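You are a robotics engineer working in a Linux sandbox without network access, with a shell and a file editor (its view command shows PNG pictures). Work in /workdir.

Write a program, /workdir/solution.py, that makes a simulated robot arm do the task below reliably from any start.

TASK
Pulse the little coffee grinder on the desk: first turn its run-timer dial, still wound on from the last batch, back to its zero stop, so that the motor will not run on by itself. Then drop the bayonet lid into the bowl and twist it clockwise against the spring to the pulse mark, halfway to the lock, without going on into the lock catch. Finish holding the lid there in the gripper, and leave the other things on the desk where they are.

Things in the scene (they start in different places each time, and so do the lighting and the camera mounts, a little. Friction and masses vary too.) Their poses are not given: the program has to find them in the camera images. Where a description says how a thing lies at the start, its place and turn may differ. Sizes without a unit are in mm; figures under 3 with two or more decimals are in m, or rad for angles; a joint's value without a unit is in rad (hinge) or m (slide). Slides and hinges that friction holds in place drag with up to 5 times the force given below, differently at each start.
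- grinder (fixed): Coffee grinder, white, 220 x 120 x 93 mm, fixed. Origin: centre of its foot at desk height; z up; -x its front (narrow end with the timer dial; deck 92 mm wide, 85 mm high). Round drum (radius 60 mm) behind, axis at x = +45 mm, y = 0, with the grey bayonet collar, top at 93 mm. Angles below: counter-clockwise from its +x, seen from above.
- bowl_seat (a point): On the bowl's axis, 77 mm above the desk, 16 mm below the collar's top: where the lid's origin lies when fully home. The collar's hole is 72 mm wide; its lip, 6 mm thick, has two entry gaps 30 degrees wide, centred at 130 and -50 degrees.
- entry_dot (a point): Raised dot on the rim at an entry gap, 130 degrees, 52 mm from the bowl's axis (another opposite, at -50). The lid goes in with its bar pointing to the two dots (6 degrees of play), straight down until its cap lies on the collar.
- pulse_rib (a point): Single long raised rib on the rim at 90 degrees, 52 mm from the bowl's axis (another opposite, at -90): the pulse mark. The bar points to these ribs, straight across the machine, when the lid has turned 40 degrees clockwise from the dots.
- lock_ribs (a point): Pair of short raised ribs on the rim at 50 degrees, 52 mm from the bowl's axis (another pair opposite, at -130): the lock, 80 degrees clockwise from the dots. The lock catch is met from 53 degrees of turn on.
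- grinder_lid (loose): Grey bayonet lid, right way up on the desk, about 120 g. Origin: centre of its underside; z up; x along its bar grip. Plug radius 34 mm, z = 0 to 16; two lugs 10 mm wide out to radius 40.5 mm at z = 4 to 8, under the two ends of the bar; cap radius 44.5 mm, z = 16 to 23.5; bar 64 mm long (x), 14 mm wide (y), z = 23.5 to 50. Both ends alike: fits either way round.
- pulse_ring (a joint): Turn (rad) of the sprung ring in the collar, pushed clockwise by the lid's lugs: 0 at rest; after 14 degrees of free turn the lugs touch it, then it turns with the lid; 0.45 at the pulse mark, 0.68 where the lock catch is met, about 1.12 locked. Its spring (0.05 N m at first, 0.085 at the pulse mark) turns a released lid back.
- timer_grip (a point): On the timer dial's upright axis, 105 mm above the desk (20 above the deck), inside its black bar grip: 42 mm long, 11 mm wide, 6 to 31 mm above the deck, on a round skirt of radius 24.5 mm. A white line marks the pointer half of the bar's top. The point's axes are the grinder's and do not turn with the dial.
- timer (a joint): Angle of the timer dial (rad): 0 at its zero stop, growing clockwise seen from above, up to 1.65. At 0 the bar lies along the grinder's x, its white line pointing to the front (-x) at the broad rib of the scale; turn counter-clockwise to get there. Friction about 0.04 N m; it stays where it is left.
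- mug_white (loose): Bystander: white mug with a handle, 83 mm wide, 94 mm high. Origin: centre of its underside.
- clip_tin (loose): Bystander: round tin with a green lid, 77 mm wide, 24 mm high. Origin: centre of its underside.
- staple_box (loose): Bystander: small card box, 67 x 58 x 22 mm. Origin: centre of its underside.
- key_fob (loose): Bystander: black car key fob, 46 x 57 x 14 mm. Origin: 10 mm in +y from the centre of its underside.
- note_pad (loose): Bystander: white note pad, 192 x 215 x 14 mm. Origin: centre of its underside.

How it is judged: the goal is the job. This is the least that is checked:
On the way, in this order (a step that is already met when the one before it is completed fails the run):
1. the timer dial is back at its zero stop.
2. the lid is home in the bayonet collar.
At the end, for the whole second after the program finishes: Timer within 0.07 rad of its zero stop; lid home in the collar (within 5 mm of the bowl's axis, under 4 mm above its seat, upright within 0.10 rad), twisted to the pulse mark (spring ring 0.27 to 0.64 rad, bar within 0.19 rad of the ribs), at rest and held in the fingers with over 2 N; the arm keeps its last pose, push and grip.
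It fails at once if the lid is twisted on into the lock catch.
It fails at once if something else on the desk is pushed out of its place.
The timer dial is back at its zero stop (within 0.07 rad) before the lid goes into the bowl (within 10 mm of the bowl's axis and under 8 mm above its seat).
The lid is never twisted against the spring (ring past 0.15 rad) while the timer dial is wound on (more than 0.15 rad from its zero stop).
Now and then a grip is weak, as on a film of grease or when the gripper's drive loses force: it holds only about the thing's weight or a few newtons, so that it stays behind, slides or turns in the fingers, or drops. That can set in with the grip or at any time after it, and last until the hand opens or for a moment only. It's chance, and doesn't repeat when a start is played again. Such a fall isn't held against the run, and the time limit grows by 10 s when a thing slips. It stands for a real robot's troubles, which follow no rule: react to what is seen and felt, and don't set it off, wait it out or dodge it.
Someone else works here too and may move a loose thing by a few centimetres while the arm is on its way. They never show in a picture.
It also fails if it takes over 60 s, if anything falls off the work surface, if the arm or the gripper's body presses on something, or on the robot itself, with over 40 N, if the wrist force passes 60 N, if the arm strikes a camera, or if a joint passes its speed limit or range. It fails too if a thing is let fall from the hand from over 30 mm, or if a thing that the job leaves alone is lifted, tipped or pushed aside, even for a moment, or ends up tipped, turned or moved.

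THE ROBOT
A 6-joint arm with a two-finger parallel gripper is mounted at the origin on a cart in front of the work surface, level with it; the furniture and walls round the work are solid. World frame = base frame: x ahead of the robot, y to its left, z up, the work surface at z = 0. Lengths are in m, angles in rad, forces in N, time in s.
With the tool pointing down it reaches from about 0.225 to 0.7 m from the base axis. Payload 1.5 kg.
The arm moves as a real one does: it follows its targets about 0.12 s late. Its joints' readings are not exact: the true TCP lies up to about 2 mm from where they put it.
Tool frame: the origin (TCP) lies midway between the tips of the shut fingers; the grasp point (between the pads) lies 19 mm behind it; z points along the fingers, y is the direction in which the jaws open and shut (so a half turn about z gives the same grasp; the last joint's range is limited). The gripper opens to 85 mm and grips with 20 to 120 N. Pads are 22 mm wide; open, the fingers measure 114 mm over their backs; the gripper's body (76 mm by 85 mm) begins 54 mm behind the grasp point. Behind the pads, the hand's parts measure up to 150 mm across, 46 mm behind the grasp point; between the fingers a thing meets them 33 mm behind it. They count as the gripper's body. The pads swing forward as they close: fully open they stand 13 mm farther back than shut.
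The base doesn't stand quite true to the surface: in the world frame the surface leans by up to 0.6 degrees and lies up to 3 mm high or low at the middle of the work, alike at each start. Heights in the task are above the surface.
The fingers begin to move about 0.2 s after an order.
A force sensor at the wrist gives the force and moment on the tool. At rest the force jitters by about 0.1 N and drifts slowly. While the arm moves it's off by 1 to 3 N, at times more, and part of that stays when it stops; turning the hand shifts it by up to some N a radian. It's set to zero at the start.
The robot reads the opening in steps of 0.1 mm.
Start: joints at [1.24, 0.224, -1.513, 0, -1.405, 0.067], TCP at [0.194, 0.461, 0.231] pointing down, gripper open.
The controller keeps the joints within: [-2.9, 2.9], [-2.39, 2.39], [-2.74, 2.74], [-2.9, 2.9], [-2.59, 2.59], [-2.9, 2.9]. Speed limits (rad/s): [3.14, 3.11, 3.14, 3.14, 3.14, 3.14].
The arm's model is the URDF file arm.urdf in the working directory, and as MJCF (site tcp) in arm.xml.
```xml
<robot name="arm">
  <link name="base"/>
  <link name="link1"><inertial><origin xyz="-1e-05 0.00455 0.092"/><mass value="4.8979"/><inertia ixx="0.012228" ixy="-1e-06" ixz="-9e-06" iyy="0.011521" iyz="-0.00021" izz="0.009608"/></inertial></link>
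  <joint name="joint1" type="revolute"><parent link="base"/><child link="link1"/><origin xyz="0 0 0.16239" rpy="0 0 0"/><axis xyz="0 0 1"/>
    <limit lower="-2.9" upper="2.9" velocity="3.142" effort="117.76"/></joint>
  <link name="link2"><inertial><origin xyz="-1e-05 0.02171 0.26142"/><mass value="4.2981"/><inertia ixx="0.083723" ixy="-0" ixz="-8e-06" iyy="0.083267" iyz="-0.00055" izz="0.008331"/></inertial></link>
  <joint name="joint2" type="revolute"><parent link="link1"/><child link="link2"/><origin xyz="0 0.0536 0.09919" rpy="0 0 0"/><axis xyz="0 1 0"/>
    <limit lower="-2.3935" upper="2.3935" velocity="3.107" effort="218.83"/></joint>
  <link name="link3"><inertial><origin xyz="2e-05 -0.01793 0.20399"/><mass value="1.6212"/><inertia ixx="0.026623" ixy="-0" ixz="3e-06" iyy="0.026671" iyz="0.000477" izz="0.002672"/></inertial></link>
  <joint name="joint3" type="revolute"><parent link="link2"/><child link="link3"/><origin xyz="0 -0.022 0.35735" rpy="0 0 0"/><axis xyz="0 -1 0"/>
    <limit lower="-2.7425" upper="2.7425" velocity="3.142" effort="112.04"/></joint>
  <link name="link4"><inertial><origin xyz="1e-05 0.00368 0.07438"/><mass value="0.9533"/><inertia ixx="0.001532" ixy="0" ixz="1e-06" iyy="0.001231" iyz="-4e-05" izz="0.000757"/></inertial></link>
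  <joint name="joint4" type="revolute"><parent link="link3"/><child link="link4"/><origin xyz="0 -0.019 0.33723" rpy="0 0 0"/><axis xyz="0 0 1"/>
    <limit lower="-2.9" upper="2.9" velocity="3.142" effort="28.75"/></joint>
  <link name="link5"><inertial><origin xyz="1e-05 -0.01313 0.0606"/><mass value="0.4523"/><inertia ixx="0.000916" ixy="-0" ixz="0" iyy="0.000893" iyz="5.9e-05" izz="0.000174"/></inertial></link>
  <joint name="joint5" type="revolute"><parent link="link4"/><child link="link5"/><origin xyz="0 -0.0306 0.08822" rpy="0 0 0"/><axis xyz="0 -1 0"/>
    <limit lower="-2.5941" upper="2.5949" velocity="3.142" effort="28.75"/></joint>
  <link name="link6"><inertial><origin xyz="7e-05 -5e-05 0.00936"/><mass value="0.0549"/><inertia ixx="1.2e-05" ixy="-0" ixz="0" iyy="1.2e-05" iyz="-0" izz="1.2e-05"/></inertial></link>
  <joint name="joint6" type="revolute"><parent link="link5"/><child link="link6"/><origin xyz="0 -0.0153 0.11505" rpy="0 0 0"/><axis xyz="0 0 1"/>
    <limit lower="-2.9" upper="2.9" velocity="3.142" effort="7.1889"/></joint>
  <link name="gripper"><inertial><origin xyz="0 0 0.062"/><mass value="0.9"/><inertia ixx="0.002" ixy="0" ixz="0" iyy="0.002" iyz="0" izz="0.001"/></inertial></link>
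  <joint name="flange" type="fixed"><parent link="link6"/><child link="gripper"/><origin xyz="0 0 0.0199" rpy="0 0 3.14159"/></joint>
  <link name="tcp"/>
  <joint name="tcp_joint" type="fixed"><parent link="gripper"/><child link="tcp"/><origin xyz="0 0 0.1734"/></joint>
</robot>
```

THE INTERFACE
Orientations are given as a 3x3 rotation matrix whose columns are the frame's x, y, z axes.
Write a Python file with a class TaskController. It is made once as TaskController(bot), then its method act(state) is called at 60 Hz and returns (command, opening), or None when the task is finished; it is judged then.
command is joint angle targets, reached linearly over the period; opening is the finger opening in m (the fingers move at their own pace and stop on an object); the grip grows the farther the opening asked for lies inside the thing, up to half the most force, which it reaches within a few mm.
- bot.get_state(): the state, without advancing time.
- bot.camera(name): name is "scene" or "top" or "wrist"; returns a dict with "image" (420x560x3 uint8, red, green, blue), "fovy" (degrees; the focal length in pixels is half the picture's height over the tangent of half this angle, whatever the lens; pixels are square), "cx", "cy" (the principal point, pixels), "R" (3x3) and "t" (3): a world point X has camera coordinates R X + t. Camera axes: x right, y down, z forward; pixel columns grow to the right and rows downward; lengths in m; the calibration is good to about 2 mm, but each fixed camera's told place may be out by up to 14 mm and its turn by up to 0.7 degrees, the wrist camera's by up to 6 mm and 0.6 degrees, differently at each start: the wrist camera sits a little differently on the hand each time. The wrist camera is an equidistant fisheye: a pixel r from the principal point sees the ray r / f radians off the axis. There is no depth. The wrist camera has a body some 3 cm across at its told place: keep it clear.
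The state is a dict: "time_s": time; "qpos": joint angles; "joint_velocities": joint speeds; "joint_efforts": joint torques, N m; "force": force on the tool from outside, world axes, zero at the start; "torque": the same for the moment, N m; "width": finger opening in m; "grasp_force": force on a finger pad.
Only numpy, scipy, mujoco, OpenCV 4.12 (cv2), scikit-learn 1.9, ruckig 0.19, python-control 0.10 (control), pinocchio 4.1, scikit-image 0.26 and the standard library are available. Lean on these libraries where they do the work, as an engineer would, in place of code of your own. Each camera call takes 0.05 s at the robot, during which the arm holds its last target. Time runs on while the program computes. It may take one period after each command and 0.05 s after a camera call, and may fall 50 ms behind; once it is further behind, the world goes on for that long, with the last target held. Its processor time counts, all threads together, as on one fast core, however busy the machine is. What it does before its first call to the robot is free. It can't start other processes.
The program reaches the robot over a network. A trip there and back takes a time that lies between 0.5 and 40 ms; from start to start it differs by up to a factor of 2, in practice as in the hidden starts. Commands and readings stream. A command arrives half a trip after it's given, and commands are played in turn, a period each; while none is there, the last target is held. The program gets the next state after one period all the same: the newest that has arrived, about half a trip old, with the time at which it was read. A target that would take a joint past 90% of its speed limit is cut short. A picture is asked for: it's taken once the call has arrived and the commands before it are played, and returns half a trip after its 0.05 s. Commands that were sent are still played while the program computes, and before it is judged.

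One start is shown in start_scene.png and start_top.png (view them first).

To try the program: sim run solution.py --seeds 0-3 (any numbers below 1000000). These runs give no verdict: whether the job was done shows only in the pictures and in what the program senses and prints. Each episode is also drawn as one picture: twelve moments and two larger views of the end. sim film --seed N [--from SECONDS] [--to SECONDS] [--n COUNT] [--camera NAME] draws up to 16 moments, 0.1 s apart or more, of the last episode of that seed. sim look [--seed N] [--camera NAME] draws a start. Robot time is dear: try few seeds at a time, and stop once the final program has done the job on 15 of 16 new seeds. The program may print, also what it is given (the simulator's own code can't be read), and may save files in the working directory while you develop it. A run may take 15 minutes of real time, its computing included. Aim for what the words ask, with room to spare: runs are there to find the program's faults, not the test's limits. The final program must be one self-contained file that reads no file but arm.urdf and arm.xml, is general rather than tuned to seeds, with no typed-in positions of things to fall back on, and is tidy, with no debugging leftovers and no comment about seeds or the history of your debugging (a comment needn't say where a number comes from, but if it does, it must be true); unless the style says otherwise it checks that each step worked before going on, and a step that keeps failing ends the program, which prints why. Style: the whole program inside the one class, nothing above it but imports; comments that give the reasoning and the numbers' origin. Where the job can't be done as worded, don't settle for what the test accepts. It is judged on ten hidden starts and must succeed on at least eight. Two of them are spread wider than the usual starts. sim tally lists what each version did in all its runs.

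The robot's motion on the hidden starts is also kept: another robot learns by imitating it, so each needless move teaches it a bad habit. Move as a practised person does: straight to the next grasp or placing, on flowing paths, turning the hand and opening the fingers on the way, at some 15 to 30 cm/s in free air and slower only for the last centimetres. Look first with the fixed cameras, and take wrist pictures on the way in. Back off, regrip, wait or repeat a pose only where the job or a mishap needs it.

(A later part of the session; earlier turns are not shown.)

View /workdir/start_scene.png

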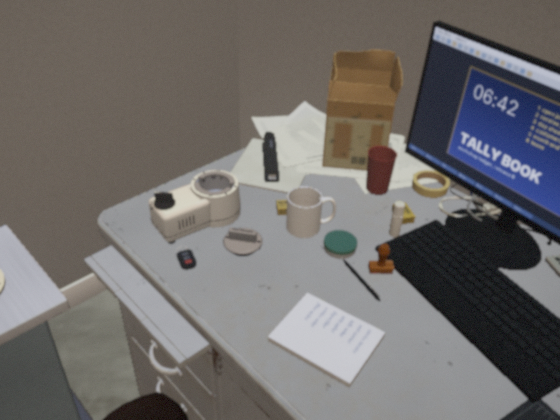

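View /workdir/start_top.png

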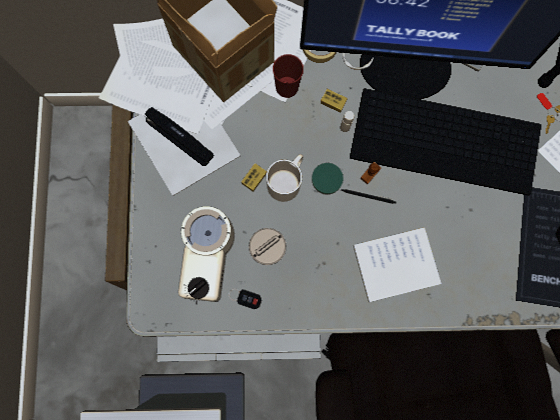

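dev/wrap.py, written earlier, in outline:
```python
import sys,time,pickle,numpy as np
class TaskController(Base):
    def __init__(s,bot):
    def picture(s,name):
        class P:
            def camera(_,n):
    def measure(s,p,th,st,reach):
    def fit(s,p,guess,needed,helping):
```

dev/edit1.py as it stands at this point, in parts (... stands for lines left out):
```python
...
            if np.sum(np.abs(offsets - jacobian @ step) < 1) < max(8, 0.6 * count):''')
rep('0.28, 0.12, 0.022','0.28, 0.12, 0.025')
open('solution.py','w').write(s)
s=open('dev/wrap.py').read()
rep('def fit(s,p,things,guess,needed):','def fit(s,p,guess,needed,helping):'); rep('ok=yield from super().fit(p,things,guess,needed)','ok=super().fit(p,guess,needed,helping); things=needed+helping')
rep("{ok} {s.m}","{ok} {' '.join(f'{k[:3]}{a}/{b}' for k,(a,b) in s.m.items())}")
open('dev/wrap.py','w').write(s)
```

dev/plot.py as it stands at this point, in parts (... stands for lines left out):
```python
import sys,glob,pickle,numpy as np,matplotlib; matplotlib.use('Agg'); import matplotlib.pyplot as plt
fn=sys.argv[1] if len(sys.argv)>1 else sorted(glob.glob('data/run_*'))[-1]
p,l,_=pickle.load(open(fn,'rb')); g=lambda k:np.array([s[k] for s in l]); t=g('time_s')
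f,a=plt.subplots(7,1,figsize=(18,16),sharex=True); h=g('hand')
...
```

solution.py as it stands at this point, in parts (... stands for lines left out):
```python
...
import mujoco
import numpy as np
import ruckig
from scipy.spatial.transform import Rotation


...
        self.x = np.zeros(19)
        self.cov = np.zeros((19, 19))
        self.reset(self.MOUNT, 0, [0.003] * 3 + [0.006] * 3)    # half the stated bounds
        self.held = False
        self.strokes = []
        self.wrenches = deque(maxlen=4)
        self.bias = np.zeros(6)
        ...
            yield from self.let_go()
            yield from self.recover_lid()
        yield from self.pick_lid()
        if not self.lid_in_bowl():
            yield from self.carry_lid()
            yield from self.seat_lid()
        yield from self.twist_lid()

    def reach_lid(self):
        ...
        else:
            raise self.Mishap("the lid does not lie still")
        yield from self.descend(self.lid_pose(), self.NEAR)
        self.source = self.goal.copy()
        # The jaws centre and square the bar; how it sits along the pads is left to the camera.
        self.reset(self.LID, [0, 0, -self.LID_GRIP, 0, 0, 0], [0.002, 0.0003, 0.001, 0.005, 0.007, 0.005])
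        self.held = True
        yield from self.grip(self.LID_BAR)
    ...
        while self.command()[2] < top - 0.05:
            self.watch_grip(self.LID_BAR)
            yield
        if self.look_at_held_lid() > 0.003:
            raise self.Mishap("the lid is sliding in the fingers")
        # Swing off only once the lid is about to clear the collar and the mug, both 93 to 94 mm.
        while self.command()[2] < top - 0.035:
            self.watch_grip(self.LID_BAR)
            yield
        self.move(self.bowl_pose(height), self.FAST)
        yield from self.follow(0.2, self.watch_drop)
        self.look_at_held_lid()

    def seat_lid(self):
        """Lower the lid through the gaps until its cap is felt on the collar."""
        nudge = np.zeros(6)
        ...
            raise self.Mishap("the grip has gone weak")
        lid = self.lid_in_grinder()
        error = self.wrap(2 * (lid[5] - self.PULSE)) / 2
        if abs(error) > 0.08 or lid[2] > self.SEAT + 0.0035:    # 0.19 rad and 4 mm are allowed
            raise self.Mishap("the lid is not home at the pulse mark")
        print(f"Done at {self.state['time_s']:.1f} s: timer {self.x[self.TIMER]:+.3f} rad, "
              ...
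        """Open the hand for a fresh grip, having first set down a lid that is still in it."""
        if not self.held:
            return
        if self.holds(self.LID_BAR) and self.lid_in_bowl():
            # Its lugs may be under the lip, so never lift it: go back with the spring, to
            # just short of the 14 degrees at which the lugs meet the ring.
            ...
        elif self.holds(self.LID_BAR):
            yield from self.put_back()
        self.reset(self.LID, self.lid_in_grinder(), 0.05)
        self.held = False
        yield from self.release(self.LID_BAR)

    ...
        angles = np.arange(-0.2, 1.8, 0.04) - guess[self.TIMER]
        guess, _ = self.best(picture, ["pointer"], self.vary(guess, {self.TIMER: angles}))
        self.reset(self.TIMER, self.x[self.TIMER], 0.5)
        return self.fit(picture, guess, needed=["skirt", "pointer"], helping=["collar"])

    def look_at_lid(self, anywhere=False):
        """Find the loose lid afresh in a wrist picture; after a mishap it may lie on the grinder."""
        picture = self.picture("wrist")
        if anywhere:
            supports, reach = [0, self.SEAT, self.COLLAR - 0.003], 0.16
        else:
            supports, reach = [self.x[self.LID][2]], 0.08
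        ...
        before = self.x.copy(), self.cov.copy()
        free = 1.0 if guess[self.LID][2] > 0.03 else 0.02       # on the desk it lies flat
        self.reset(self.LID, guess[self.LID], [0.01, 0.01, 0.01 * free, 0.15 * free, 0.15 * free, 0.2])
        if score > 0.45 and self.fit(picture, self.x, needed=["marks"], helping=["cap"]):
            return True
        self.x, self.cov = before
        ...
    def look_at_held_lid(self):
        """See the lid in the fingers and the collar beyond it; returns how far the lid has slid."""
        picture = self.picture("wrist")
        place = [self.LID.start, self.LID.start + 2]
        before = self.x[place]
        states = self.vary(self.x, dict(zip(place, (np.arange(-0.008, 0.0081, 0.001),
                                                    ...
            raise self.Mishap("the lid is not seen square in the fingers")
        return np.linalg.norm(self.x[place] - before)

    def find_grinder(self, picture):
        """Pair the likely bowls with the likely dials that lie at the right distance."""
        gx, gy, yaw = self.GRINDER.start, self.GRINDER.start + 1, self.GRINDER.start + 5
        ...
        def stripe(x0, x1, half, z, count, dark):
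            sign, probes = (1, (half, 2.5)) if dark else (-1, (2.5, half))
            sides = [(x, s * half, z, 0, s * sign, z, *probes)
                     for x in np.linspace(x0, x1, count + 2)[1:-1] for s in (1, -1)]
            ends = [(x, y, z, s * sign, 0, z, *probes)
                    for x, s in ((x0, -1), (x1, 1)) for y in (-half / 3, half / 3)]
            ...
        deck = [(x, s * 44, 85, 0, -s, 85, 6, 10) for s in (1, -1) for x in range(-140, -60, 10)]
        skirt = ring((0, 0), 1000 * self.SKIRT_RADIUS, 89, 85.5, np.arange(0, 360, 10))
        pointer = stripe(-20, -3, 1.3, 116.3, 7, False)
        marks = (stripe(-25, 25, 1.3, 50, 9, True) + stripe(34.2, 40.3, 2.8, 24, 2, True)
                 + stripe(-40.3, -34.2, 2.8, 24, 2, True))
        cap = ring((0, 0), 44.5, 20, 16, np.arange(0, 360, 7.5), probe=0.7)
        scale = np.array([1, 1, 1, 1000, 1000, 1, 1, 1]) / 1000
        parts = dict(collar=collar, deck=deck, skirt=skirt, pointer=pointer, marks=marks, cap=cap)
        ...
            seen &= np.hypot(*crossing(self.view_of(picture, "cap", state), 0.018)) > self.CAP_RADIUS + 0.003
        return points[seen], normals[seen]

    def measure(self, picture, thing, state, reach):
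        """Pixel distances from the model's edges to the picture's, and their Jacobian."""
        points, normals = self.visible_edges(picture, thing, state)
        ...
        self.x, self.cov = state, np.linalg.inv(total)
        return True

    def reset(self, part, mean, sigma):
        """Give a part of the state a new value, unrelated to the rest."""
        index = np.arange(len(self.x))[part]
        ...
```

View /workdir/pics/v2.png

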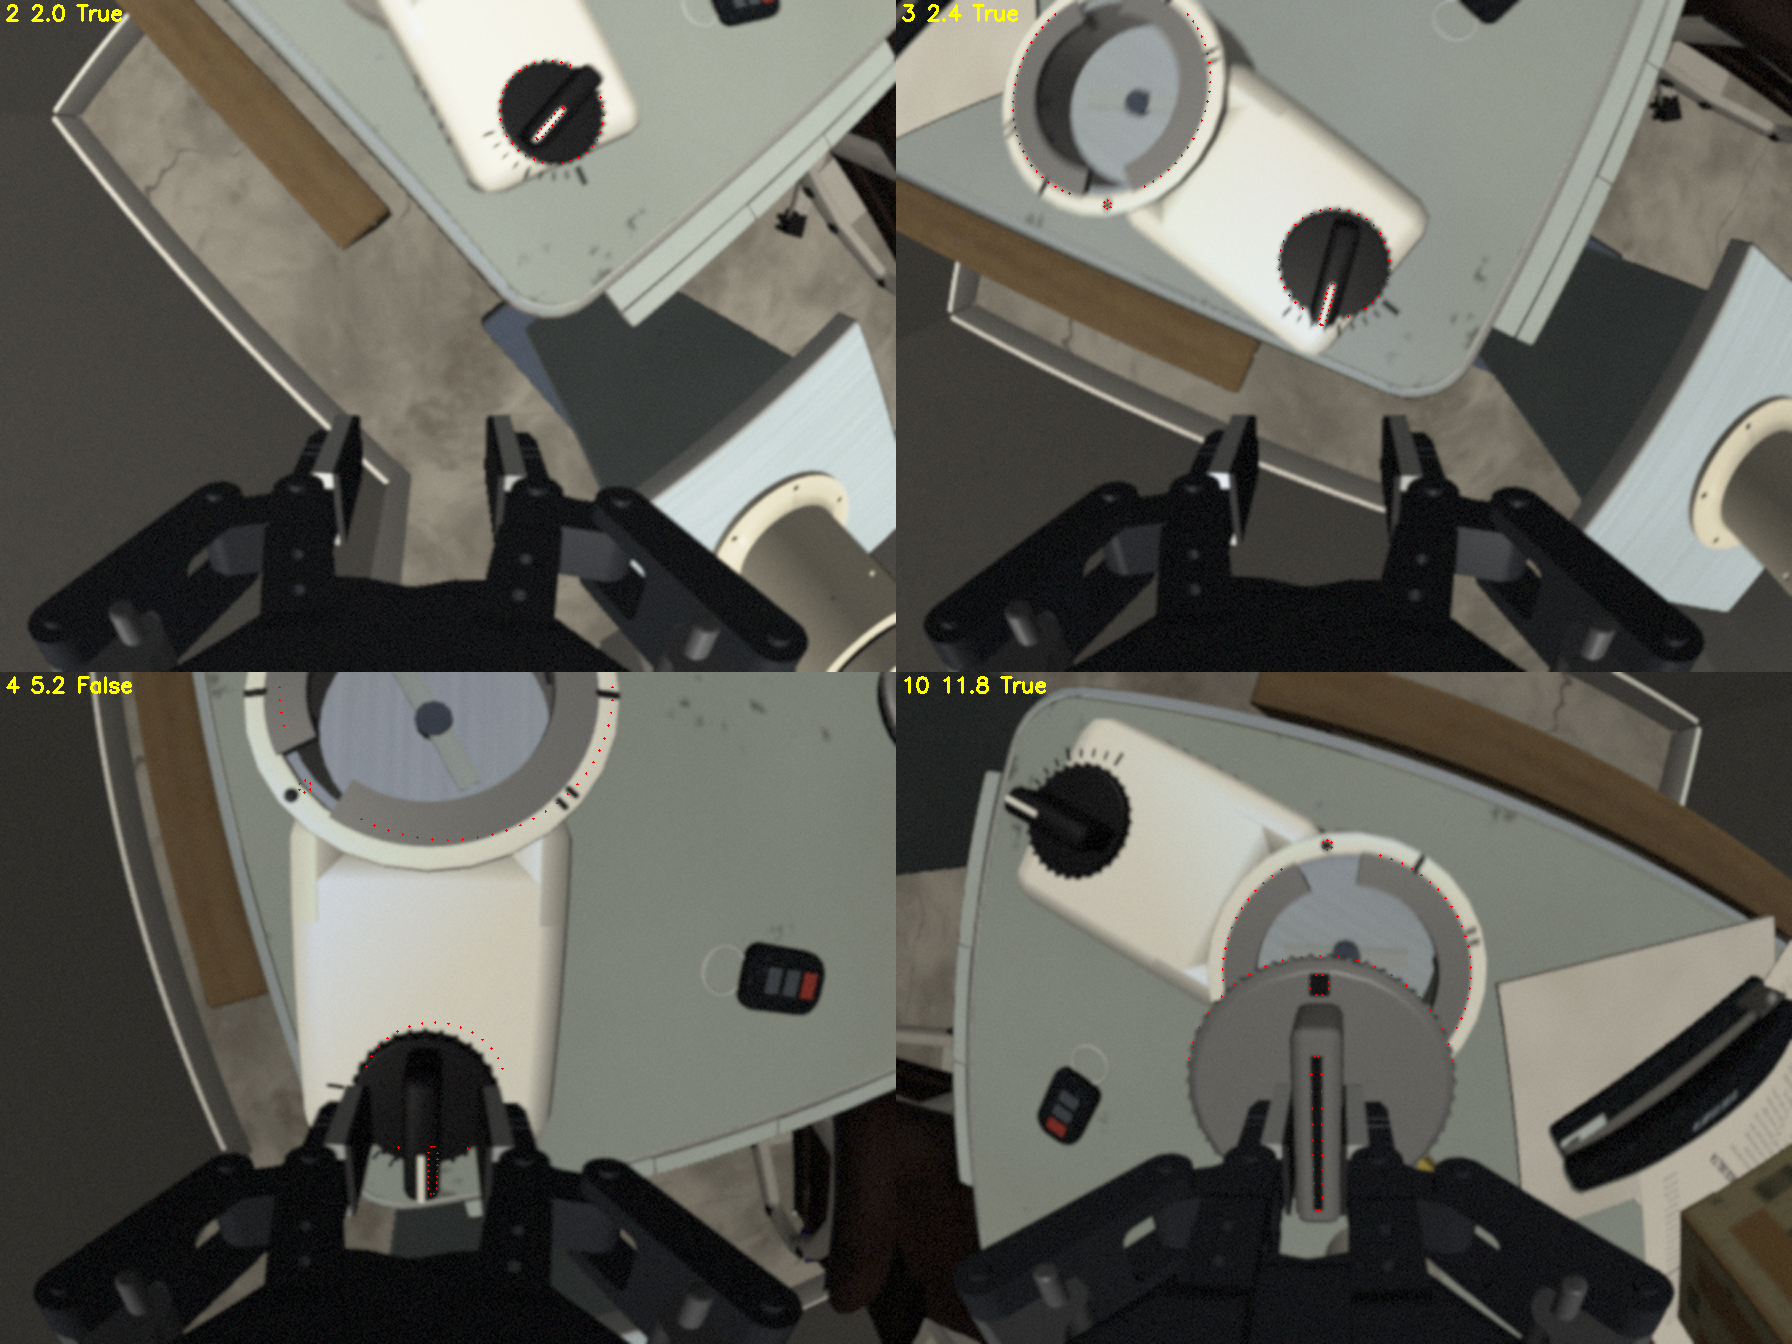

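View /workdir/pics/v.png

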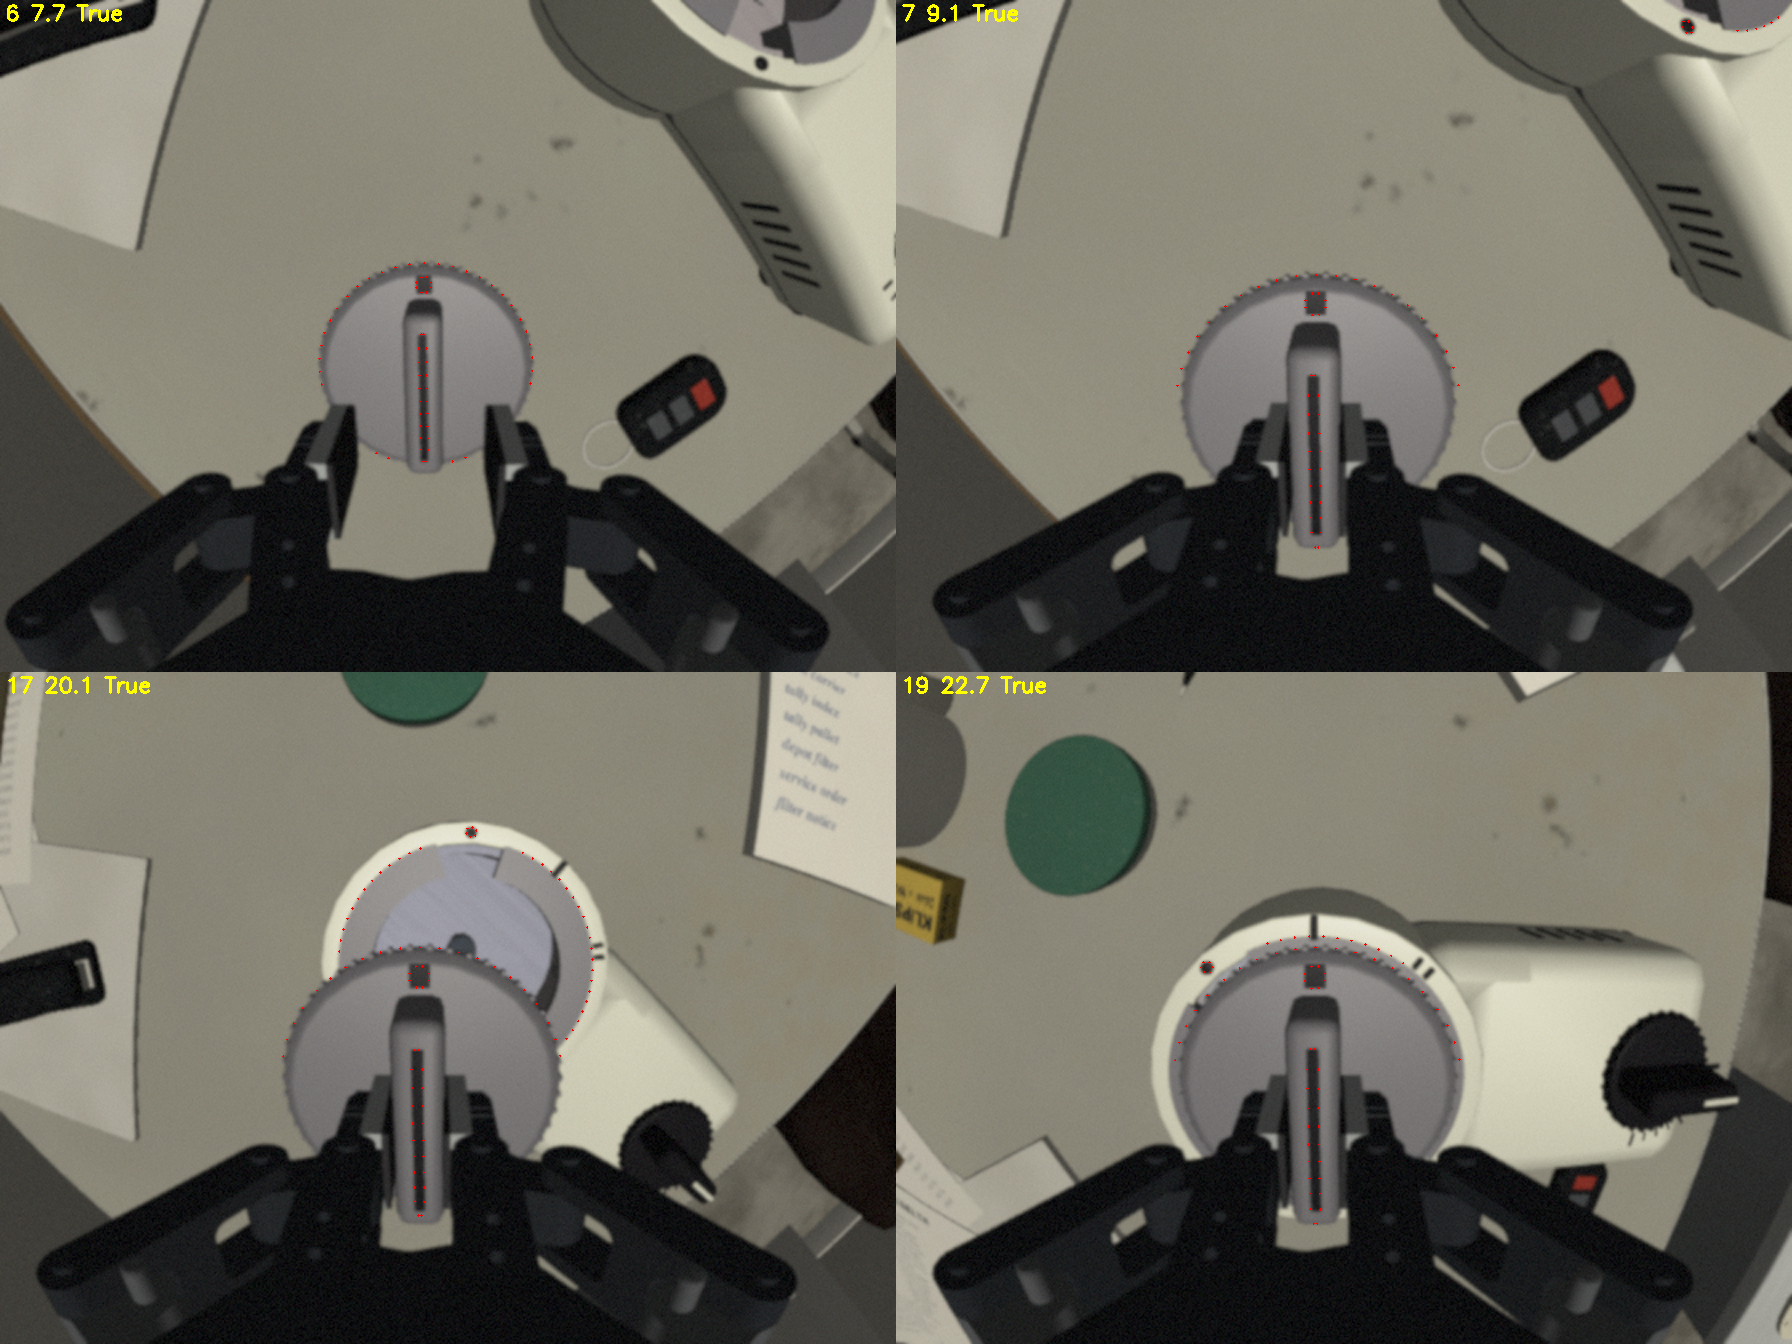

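```bash
cd /workdir; cat > dev/ed.py <<'E'
class F:
    def __init__(f,n): f.n=n; f.s=open(n).read()
    def between(f,a,b,new):
        i=f.s.index(a); j=f.s.index(b,i); f.s=f.s[:i]+new+f.s[j:]
    def rep(f,a,b):
        assert a in f.s,a
        f.s=f.s.replace(a,b)
    def save(f): open(f.n,'w').write(f.s)
E
cat > dev/edit2.py <<'E'
from ed import F
f=F('solution.py'); rep=f.rep
f.between('    def fit(','    def reset(','''    def fit(self, picture, guess, prior, needed, helping):
        """Iterated Kalman update from a wrist picture; None unless the needed parts match."""
        parts, size = needed + helping, len(self.x)
        drift = np.zeros(size)
        drift[self.GRINDER][:3] = 0.0005        # the joints' error changes from pose to pose
        # Glare pushes all of a part's edges towards the dark side by up to a pixel.  That
        # gets an unknown of its own for each part, or it would be taken for distance.
        information = block_diag(np.linalg.inv(prior + np.diag(drift ** 2)), np.eye(len(parts)) / 0.5 ** 2)
        state = guess.copy()
        for reach in (5, 3, 2):
            offsets, jacobians, counts = zip(*(self.measure(picture, part, state, reach) for part in parts))
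            owner = np.repeat(np.eye(len(parts)), [len(o) for o in offsets], axis=0)
            offsets, jacobian = np.concatenate(offsets), np.c_[np.concatenate(jacobians), owner]
            pull = information[:, :size] @ (self.x - state)
            misfit = offsets
            for _ in range(4):
                # Half a pixel of noise, with Cauchy weights against stray edges.
                weights = 1 / (0.5 ** 2 * (1 + (misfit / (0.25 * reach)) ** 2))
                total = information + jacobian.T @ (weights[:, None] * jacobian)
                step = np.linalg.solve(total, jacobian.T @ (weights * offsets) + pull)
                misfit = offsets - jacobian @ step
            state += step[:size]
        matched = dict(zip(parts, (np.abs(misfit) < 1) @ owner))
        if any(matched[part] < max(6, 0.6 * count) for part, count in zip(needed, counts)):
            return None
        return SimpleNamespace(x=state, cov=np.linalg.inv(total)[:size, :size], matched=matched)

    def adopt(self, fit):
        if fit:
            self.x, self.cov = fit.x, fit.cov
        return fit is not None

''')
rep('from scipy.spatial','from scipy.linalg import block_diag\nfrom scipy.spatial')
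rep('return self.fit(picture, guess, needed=["skirt", "pointer"], helping=["collar"])','return self.adopt(self.fit(picture, guess, self.cov, ["skirt", "pointer"], ["collar"]))')
rep('self.fit(picture, self.x, needed=["marks"], helping=["cap"]):','self.adopt(self.fit(picture, self.x, self.cov, ["marks"], ["cap"])):')
f.between('''        place = [self.LID.start, self.LID.start + 2]''','    def find_grinder','''        lx, lz, pitch = self.LID.start + np.array([0, 2, 4])
        before = self.x[[lx, lz]]
        fit = self.fit(picture, self.x, self.cov, ["marks"], ["cap", "collar"])
        # Between the pads it can slide and swing; believe that only if it fits clearly better.
        guess, _ = self.best(picture, ["marks"], self.vary(
            self.x, {lx: np.arange(-0.008, 0.0081, 0.001), lz: np.arange(-0.016, 0.0101, 0.001)}))
        loose = self.cov.copy()
        loose[[lx, lz, pitch], [lx, lz, pitch]] += np.square([0.005, 0.008, 0.03])
        slid = self.fit(picture, guess, loose, ["marks"], ["cap", "collar"])
        if slid and (not fit or sum(slid.matched[part] - fit.matched[part] for part in self.ON_LID) > 4):
            fit = slid
        if not self.adopt(fit):
            raise self.Mishap("the lid is not seen square in the fingers")
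        return np.linalg.norm(self.x[[lx, lz]] - before)

''')
rep('np.linspace(x0, x1, count + 2)[1:-1]','np.linspace(x0 + 1.5, x1 - 1.5, count)')
rep('''        marks = (stripe(-25, 25, 1.3, 50, 9, True) + stripe(34.2, 40.3, 2.8, 24, 2, True)
                 + stripe(-40.3, -34.2, 2.8, 24, 2, True))''','''        marks = (stripe(-25, 25, 1.3, 50, 9, True) + stripe(34.2, 40.3, 2.8, 24, 2, True)
                 + stripe(-40.3, -34.2, 2.8, 24, 2, True))
        marks = [row for row in marks if abs(row[0]) < 40]      # the outer ends touch the dark bevel''')
# the seated state is latched
rep('        self.held = False\n        self.strokes','        self.held = self.seated = False\n        self.strokes')
rep('''        if not self.lid_in_bowl():
            yield from self.carry_lid()
            yield from self.seat_lid()
''','''        if not self.seated:
            yield from self.carry_lid()
            yield from self.seat_lid()
''')
rep('''            self.look_at_held_lid()
            if self.lid_in_bowl():
''','''            self.look_at_held_lid()
            self.seated = self.lid_in_bowl()
            if self.seated:
''')
rep('''if abs(error) > 0.08 or lid[2] > self.SEAT + 0.0035:    # 0.19 rad and 4 mm are allowed''','''# Turned this far inside the bowl, the lugs are under the lip, which holds the lid home.
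        if abs(error) > 0.08 or not self.lid_in_bowl():     # 0.19 rad is allowed''')
rep('if self.holds(self.LID_BAR) and self.lid_in_bowl():','if self.holds(self.LID_BAR) and (self.seated or self.lid_in_bowl()):')
rep('''        self.source = self.goal.copy()
''','''        self.source = self.goal.copy()
        self.seated = self.seated or self.lid_in_bowl()     # a dropped lid may have fallen home
''')
rep('''        if anywhere:
            supports''','''        if self.seated:
            supports, reach = [self.SEAT], 0.02
        elif anywhere:
            supports''')
f.save()
f=F('dev/wrap.py')
f.between('    def measure(','    def act(','''    def fit(s,p,guess,prior,needed,helping):
        s.pics[-1].update(things=needed+helping,guess=guess.copy()); return super().fit(p,guess,prior,needed,helping)
    def adopt(s,fit):
        ok=super().adopt(fit); s.pics[-1].update(x=s.x.copy(),ok=ok)
        f=lambda v:' '.join(f'{a:.1f}' for a in v); sd=np.sqrt(np.diag(s.cov)); x=s.x
        if VERB or not ok: print(f"  {s.pics[-1]['t_']:.2f} {ok} {' '.join(f'{k[:3]}{a:.0f}' for k,a in fit.matched.items()) if ok else ''} m[{f(x[:3]*1e3)}|{f(np.degrees(x[3:6]))}] sd[{f(sd[:3]*1e3)}] g[{f(x[6:9]*1e3)}|{f(np.degrees(x[9:12]))}] T{x[12]:.3f} l[{f(x[13:16]*1e3)}|{f(np.degrees(x[16:19]))}]")
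        return ok
''');f.save()
E
PYTHONPATH=dev python dev/edit2.py
cat > dev/replay.py <<'E'
import sys,glob,pickle,numpy as np
sys.path.insert(0,'dev'); import wrap; from wrap import TaskController as T
class B:
    def camera(s,n): return s.c
for fn in sys.argv[1:] or sorted(glob.glob('data/run_*')):
    p,l,mount=pickle.load(open(fn,'rb')); b=B(); t=T(b); t.mount=mount; print(fn)
    t.x=p[2]['x0'].copy(); t.cov=p[2]['cov0'].copy()
    for c in p[2:]:
        b.c={k:c[k] for k in ('image','fovy','cx','cy','R','t')}; t.state=dict(width=c['width'],time_s=c['t_']); t.hand=c['hand']
        if c['held'] and not t.held: t.reset(t.LID,[0,0,-t.LID_GRIP,0,0,0],[0.002, 0.0003, 0.001, 0.005, 0.007, 0.005])
        if t.held and not c['held']: t.reset(t.LID,c['x0'][t.LID],.05)
        t.held=c['held']; th=c.get('things',[])
        if t.held: t.look_at_held_lid()
        elif 'skirt' in th or 'dial' in th: t.look_at_grinder()
        elif c['name']=='wrist': t.look_at_lid()
E
python dev/replay.py | grep -v '^/work'
```

```text
data/run_1799219578369311859.pkl
  2.58 True ski20 poi18 col0 m[0.1 -0.0 -0.8|0.0 0.1 0.0] sd[3.0 2.9 2.4] g[588.4 -238.9 0.6|-0.1 0.0 16.9] T0.749 l[6.0 201.7 0.0|0.0 0.0 153.0]
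  3.02 True ski25 poi18 col27 m[0.1 0.0 -1.2|0.0 0.1 0.0] sd[2.5 2.4 2.1] g[589.0 -240.5 0.9|-0.1 0.1 16.0] T0.718 l[6.0 201.7 0.0|0.0 0.0 153.0]
  3.32 True ski30 poi18 col54 m[-0.3 0.4 -1.2|0.1 0.1 -0.1] sd[2.4 2.4 2.1] g[588.7 -241.3 0.9|-0.1 0.0 15.9] T0.714 l[6.0 201.7 0.0|0.0 0.0 153.0]
  5.99 True ski16 poi18 col29 m[-3.6 1.6 -0.8|-0.0 -0.0 -0.3] sd[1.1 1.0 1.9] g[588.2 -245.8 1.1|-0.3 0.2 15.8] T-0.002 l[6.0 201.7 0.0|0.0 0.0 153.0]
  7.31 True mar28 cap45 m[-3.6 1.7 -0.7|0.0 0.0 -0.3] sd[1.0 1.0 1.9] g[588.3 -245.9 1.1|-0.4 0.2 15.8] T-0.005 l[2.2 201.2 -0.0|0.1 0.0 153.3]
  7.98 True mar28 cap36 m[-3.5 1.8 -0.7|0.0 -0.0 -0.3] sd[1.0 1.0 1.9] g[588.2 -246.0 0.9|-0.4 0.2 15.8] T-0.006 l[2.5 201.1 -0.0|0.0 0.0 153.4]
  10.45 True mar28 cap19 col48 m[-3.9 1.5 -1.0|0.0 -0.0 -0.3] sd[0.6 0.8 0.9] g[588.2 -247.1 0.3|-0.4 0.2 15.8] T-0.005 l[-0.1 0.1 -30.5|-0.0 0.0 -0.2]
  10.78 True mar28 cap20 col29 m[-3.9 1.6 -0.9|0.0 0.0 -0.3] sd[0.6 0.8 0.9] g[588.1 -246.7 0.3|-0.4 0.2 15.8] T-0.005 l[-0.1 0.1 -30.5|-0.0 -0.0 -0.2]
  12.30 True mar28 cap21 col31 m[-3.9 1.5 -0.9|0.0 -0.0 -0.3] sd[0.5 0.8 0.9] g[588.2 -246.6 0.3|-0.4 0.2 15.8] T-0.005 l[-0.2 0.1 -30.5|-0.0 0.1 -0.2]
  13.53 True mar28 cap20 col30 m[-4.0 1.8 -0.9|-0.0 0.0 -0.3] sd[0.5 0.7 0.9] g[588.8 -246.7 0.3|-0.4 0.2 15.8] T-0.006 l[0.1 0.0 -30.5|-0.0 0.1 -0.2]
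data/run_1799219766816238577.pkl
  2.01 True ski32 poi16 col0 m[0.3 -0.1 0.9|-0.2 -0.1 -0.0] sd[3.0 2.9 2.5] g[555.3 -45.7 -0.7|0.2 0.1 -13.6] T1.175 l[71.6 -296.4 0.0|0.0 0.0 40.0]
  2.38 True ski32 poi16 col44 m[2.6 2.6 1.6|-0.0 -0.0 0.1] sd[1.7 1.6 2.0] g[558.6 -47.0 -0.6|-0.0 -0.1 -14.3] T1.163 l[71.6 -296.4 0.0|0.0 0.0 40.0]
  5.25 True ski13 poi16 col32 m[0.2 1.8 1.4|0.1 0.0 0.2] sd[1.0 1.0 1.9] g[555.5 -45.5 -0.5|0.1 0.2 -14.0] T-0.021 l[71.6 -296.4 0.0|0.0 0.0 40.0]
  5.46 True ski14 poi18 col32 m[0.1 1.7 1.4|0.1 0.1 0.1] sd[0.9 1.0 1.9] g[555.6 -45.6 -0.5|-0.0 0.2 -13.9] T-0.019 l[71.6 -296.4 0.0|0.0 0.0 40.0]
  6.58 True ski14 poi18 col32 m[0.1 1.7 1.4|0.1 0.1 0.1] sd[0.9 1.0 1.9] g[555.5 -45.8 -0.4|-0.1 0.3 -13.9] T-0.007 l[71.6 -296.4 0.0|0.0 0.0 40.0]
  8.17 True mar28 cap44 m[-0.4 1.5 1.1|-0.0 0.2 0.1] sd[0.9 0.9 1.9] g[555.7 -46.1 -0.3|-0.1 0.1 -13.9] T-0.010 l[93.1 -300.6 0.0|-0.1 -0.0 40.2]
  8.88 True mar28 cap34 m[-0.7 1.4 1.0|-0.1 0.3 0.1] sd[0.8 0.9 1.9] g[555.9 -46.3 -0.1|-0.1 -0.0 -13.9] T-0.011 l[92.1 -299.1 0.0|-0.1 -0.0 40.0]
  10.33 True mar28 cap21 col0 m[0.4 1.6 0.9|-0.0 0.2 0.2] sd[0.5 0.8 0.9] g[556.1 -45.3 -0.4|-0.1 0.0 -13.8] T-0.011 l[-0.4 -0.3 -30.5|0.1 0.1 -0.2]
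  11.82 True mar28 cap18 col40 m[0.2 2.1 1.1|-0.1 0.2 0.2] sd[0.5 0.7 0.9] g[557.9 -46.1 -0.2|-0.1 -0.0 -13.8] T-0.010 l[0.1 -0.2 -30.5|0.1 0.1 -0.2]
  13.25 True mar28 cap20 col32 m[0.2 2.3 1.1|0.0 0.2 0.2] sd[0.5 0.6 0.9] g[558.3 -46.7 -0.8|-0.1 0.0 -13.9] T-0.011 l[0.2 -0.3 -30.4|0.1 0.1 -0.2]
  14.47 True mar28 cap18 col30 m[0.3 2.6 1.2|0.0 0.3 0.2] sd[0.5 0.6 0.9] g[557.6 -46.9 -1.0|-0.1 0.0 -13.9] T-0.011 l[0.5 -0.2 -30.4|0.1 0.1 -0.1]
data/run_1799219766818346728.pkl
  2.12 True ski28 poi18 col0 m[-0.1 -0.7 1.7|0.0 0.0 0.0] sd[3.0 2.9 2.5] g[600.9 -80.6 -1.3|-0.1 -0.0 -14.7] T1.061 l[92.8 -251.3 0.0|0.0 0.0 145.0]
  2.48 True ski32 poi16 col54 m[-0.1 -3.5 1.7|0.2 0.0 -0.2] sd[1.8 1.9 2.0] g[599.0 -76.7 -2.0|-0.1 -0.1 -13.8] T1.087 l[92.8 -251.3 0.0|0.0 0.0 145.0]
  5.30 True ski16 poi18 col29 m[-0.0 -2.6 2.0|0.0 -0.0 -0.4] sd[0.9 1.0 1.9] g[598.9 -79.1 -2.0|-0.3 -0.0 -14.0] T0.002 l[92.8 -251.3 0.0|0.0 0.0 145.0]
  6.79 True mar28 cap47 m[-0.0 -2.6 2.0|0.0 -0.0 -0.4] sd[0.9 1.0 1.9] g[599.0 -79.1 -1.9|-0.3 -0.0 -14.0] T0.002 l[92.0 -254.4 0.0|-0.0 0.0 145.0]
  7.50 True mar28 cap33 m[-0.0 -2.7 2.0|-0.0 -0.0 -0.4] sd[0.9 0.9 1.9] g[599.0 -79.2 -1.7|-0.4 -0.1 -14.0] T0.000 l[91.7 -254.2 0.0|-0.0 0.0 144.8]
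  8.93 True mar28 cap21 col0 m[0.2 -2.8 2.5|-0.0 -0.0 -0.3] sd[0.6 0.8 0.9] g[599.1 -79.0 -1.1|-0.4 -0.1 -13.9] T0.001 l[-0.4 -0.0 -30.6|-0.0 0.0 -0.1]
  10.28 True mar28 cap18 col0 m[0.2 -2.8 2.5|-0.0 -0.0 -0.3] sd[0.6 0.8 0.9] g[599.2 -78.9 -1.1|-0.3 -0.1 -13.9] T0.000 l[-0.4 -0.1 -30.6|-0.1 0.0 -0.1]
  11.59 True mar28 cap21 col31 m[0.2 -2.9 2.5|-0.0 -0.1 -0.4] sd[0.6 0.7 0.9] g[598.9 -79.3 -2.1|-0.4 -0.1 -14.0] T0.000 l[-0.5 -0.1 -30.6|-0.1 0.1 -0.1]
  12.78 True mar28 cap20 col28 m[0.1 -2.7 2.5|-0.0 -0.0 -0.4] sd[0.6 0.7 0.9] g[599.3 -79.5 -2.4|-0.4 -0.1 -14.0] T0.000 l[-0.4 -0.1 -30.6|-0.1 0.2 -0.1]
data/run_1799219766820390750.pkl
  3.27 True ski29 poi18 col24 m[-0.0 -0.2 0.3|0.1 0.0 0.0] sd[3.0 2.9 2.1] g[559.5 -418.5 -0.3|-0.2 -0.0 -7.3] T1.395 l[-138.9 395.6 0.0|0.0 0.0 9.0]
  3.63 True ski32 poi18 col64 m[1.8 -2.2 -0.2|0.1 0.0 -0.2] sd[2.0 2.2 2.0] g[560.2 -416.4 -0.2|-0.2 -0.2 -7.3] T1.404 l[-138.9 395.6 0.0|0.0 0.0 9.0]
  6.71 True ski13 poi18 col26 m[1.5 -5.1 -1.3|-0.1 0.0 0.0] sd[0.8 0.9 1.9] g[559.8 -413.6 0.4|-0.3 -0.2 -7.2] T0.009 l[-138.9 395.6 0.0|0.0 0.0 9.0]
  8.40 True mar28 cap39 m[1.5 -5.3 -1.3|-0.1 0.0 -0.0] sd[0.7 0.8 1.9] g[559.7 -413.8 0.3|-0.4 -0.2 -7.2] T0.007 l[-147.4 394.6 -0.0|0.0 0.0 9.8]
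  9.12 True mar28 cap30 m[1.5 -5.4 -1.4|-0.1 0.0 -0.0] sd[0.7 0.8 1.9] g[559.7 -413.9 0.1|-0.4 -0.2 -7.2] T0.005 l[-147.5 394.7 -0.0|-0.0 0.0 10.2]
  10.57 True mar28 cap21 col0 m[1.7 -5.5 -0.7|-0.1 -0.0 0.1] sd[0.5 0.7 0.9] g[559.8 -413.6 0.8|-0.4 -0.2 -7.1] T0.005 l[-0.5 -0.1 -30.7|0.0 -0.0 -0.1]
  12.44 True mar28 cap18 col37 m[1.7 -5.5 -0.6|-0.1 -0.0 0.1] sd[0.5 0.6 0.9] g[559.5 -414.0 0.2|-0.4 -0.1 -7.1] T0.006 l[-0.5 -0.0 -30.7|0.0 -0.1 -0.2]
  13.85 True mar28 cap21 col30 m[1.7 -5.4 -0.6|-0.1 -0.0 0.1] sd[0.5 0.6 0.9] g[559.6 -413.8 0.2|-0.4 -0.1 -7.1] T0.007 l[-0.4 -0.1 -30.7|-0.0 -0.2 -0.2]
  15.05 True mar28 cap20 col28 m[1.7 -5.3 -0.6|-0.1 0.0 0.1] sd[0.5 0.6 0.9] g[559.9 -413.7 -0.1|-0.4 -0.2 -7.1] T0.007 l[-0.3 -0.1 -30.7|-0.0 -0.2 -0.2]
data/run_1799219766892495791.pkl
  3.03 True ski28 poi18 col5 m[-0.2 0.8 -2.0|-0.0 -0.0 -0.0] sd[3.0 2.9 2.1] g[586.8 -296.5 1.6|0.1 0.1 3.2] T0.782 l[-39.9 166.7 0.0|0.0 0.0 137.0]
  3.39 True ski31 poi18 col48 m[0.6 0.3 -2.3|0.1 -0.1 -0.1] sd[2.4 2.4 2.0] g[586.3 -295.8 1.8|-0.0 -0.1 3.1] T0.776 l[-39.9 166.7 0.0|0.0 0.0 137.0]
  6.02 True ski13 poi18 col28 m[0.4 -0.6 -2.6|-0.1 -0.1 -0.1] sd[1.0 1.1 1.9] g[585.6 -295.9 2.0|-0.1 0.0 3.2] T0.001 l[-39.9 166.7 0.0|0.0 0.0 137.0]
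  6.96 True mar20 cap32 m[0.4 -0.6 -2.6|-0.1 -0.1 -0.1] sd[1.0 1.0 1.9] g[585.6 -295.9 1.9|-0.2 0.1 3.2] T0.001 l[-53.5 187.3 -0.0|0.0 -0.0 137.2]
  7.69 True mar28 cap31 m[0.8 -0.6 -2.5|-0.0 -0.2 -0.2] sd[1.0 1.0 1.9] g[585.4 -296.0 1.5|-0.3 0.1 3.2] T-0.001 l[-52.9 187.3 -0.0|0.0 0.0 137.5]
  9.14 True mar28 cap21 col12 m[0.5 -0.9 -2.6|-0.1 -0.2 -0.3] sd[0.6 0.9 0.9] g[586.2 -297.1 1.8|-0.3 0.1 3.0] T-0.001 l[-0.1 -0.1 -30.5|0.0 0.0 -0.2]
  11.29 True mar24 cap15 m[0.6 -1.0 -2.6|-0.1 -0.2 -0.3] sd[0.6 0.8 0.9] g[586.0 -297.4 1.2|-0.4 0.1 3.0] T-0.002 l[-53.1 187.1 9.0|-0.0 -0.0 137.5]
  11.37 True mar24 cap15 m[0.6 -1.1 -2.6|-0.1 -0.2 -0.3] sd[0.6 0.8 0.9] g[585.9 -297.4 0.9|-0.4 0.1 3.0] T-0.001 l[-53.1 187.2 9.0|-0.0 -0.0 137.5]
  12.46 True mar28 cap21 col11 m[0.7 -1.0 -2.8|-0.1 -0.2 -0.3] sd[0.5 0.8 0.7] g[586.1 -297.7 0.9|-0.4 0.1 3.1] T-0.002 l[-0.3 -0.1 -30.3|0.0 0.0 -0.1]
  14.60 True mar24 cap15 m[0.7 -1.1 -2.8|-0.1 -0.2 -0.3] sd[0.5 0.8 0.7] g[586.0 -297.8 0.7|-0.4 0.1 3.1] T-0.001 l[-53.3 188.2 8.9|-0.0 -0.0 137.4]
  14.68 True mar24 cap16 m[0.7 -1.1 -2.8|-0.1 -0.2 -0.3] sd[0.5 0.8 0.7] g[586.0 -297.8 0.6|-0.4 0.1 3.1] T-0.001 l[-53.3 188.3 8.9|-0.0 -0.0 137.3]
  15.78 True mar28 cap21 col7 m[0.8 -1.0 -3.2|-0.1 -0.2 -0.2] sd[0.4 0.7 0.6] g[586.0 -297.7 0.2|-0.4 0.1 3.1] T-0.001 l[-0.4 -0.0 -29.7|0.1 0.0 -0.1]
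  17.93 True mar24 cap17 m[0.8 -1.1 -3.2|-0.1 -0.2 -0.2] sd[0.4 0.7 0.6] g[585.9 -297.9 -0.2|-0.4 0.1 3.1] T-0.001 l[-53.4 188.6 9.1|-0.0 -0.0 137.1]
  18.00 True mar22 cap12 m[0.8 -1.1 -3.2|-0.1 -0.2 -0.2] sd[0.4 0.7 0.6] g[585.8 -298.0 -0.9|-0.4 0.1 3.1] T-0.000 l[-53.4 188.7 9.0|0.0 -0.1 137.2]
  19.09 True mar28 cap21 col7 m[0.9 -1.0 -3.6|-0.1 -0.2 -0.2] sd[0.4 0.7 0.5] g[585.9 -298.3 -1.0|-0.4 0.1 3.1] T-0.000 l[-0.2 -0.0 -29.4|0.0 0.0 -0.2]
  20.14 True mar28 cap19 col38 m[0.8 -1.3 -3.6|-0.3 -0.2 -0.3] sd[0.4 0.7 0.5] g[585.3 -296.9 0.3|-0.5 0.0 3.1] T-0.003 l[-0.1 -0.0 -29.4|0.0 -0.1 -0.2]
  21.48 True mar28 cap21 col30 m[0.8 -1.3 -3.6|-0.3 -0.2 -0.3] sd[0.4 0.7 0.5] g[585.2 -296.5 0.4|-0.5 0.0 3.1] T-0.004 l[-0.2 -0.0 -29.4|0.0 -0.0 -0.3]
  22.66 True mar28 cap20 col28 m[0.7 -1.1 -3.5|-0.3 -0.2 -0.3] sd[0.4 0.6 0.5] g[585.8 -296.6 0.0|-0.5 0.0 3.1] T-0.004 l[0.1 -0.0 -29.4|0.0 0.1 -0.2]
```

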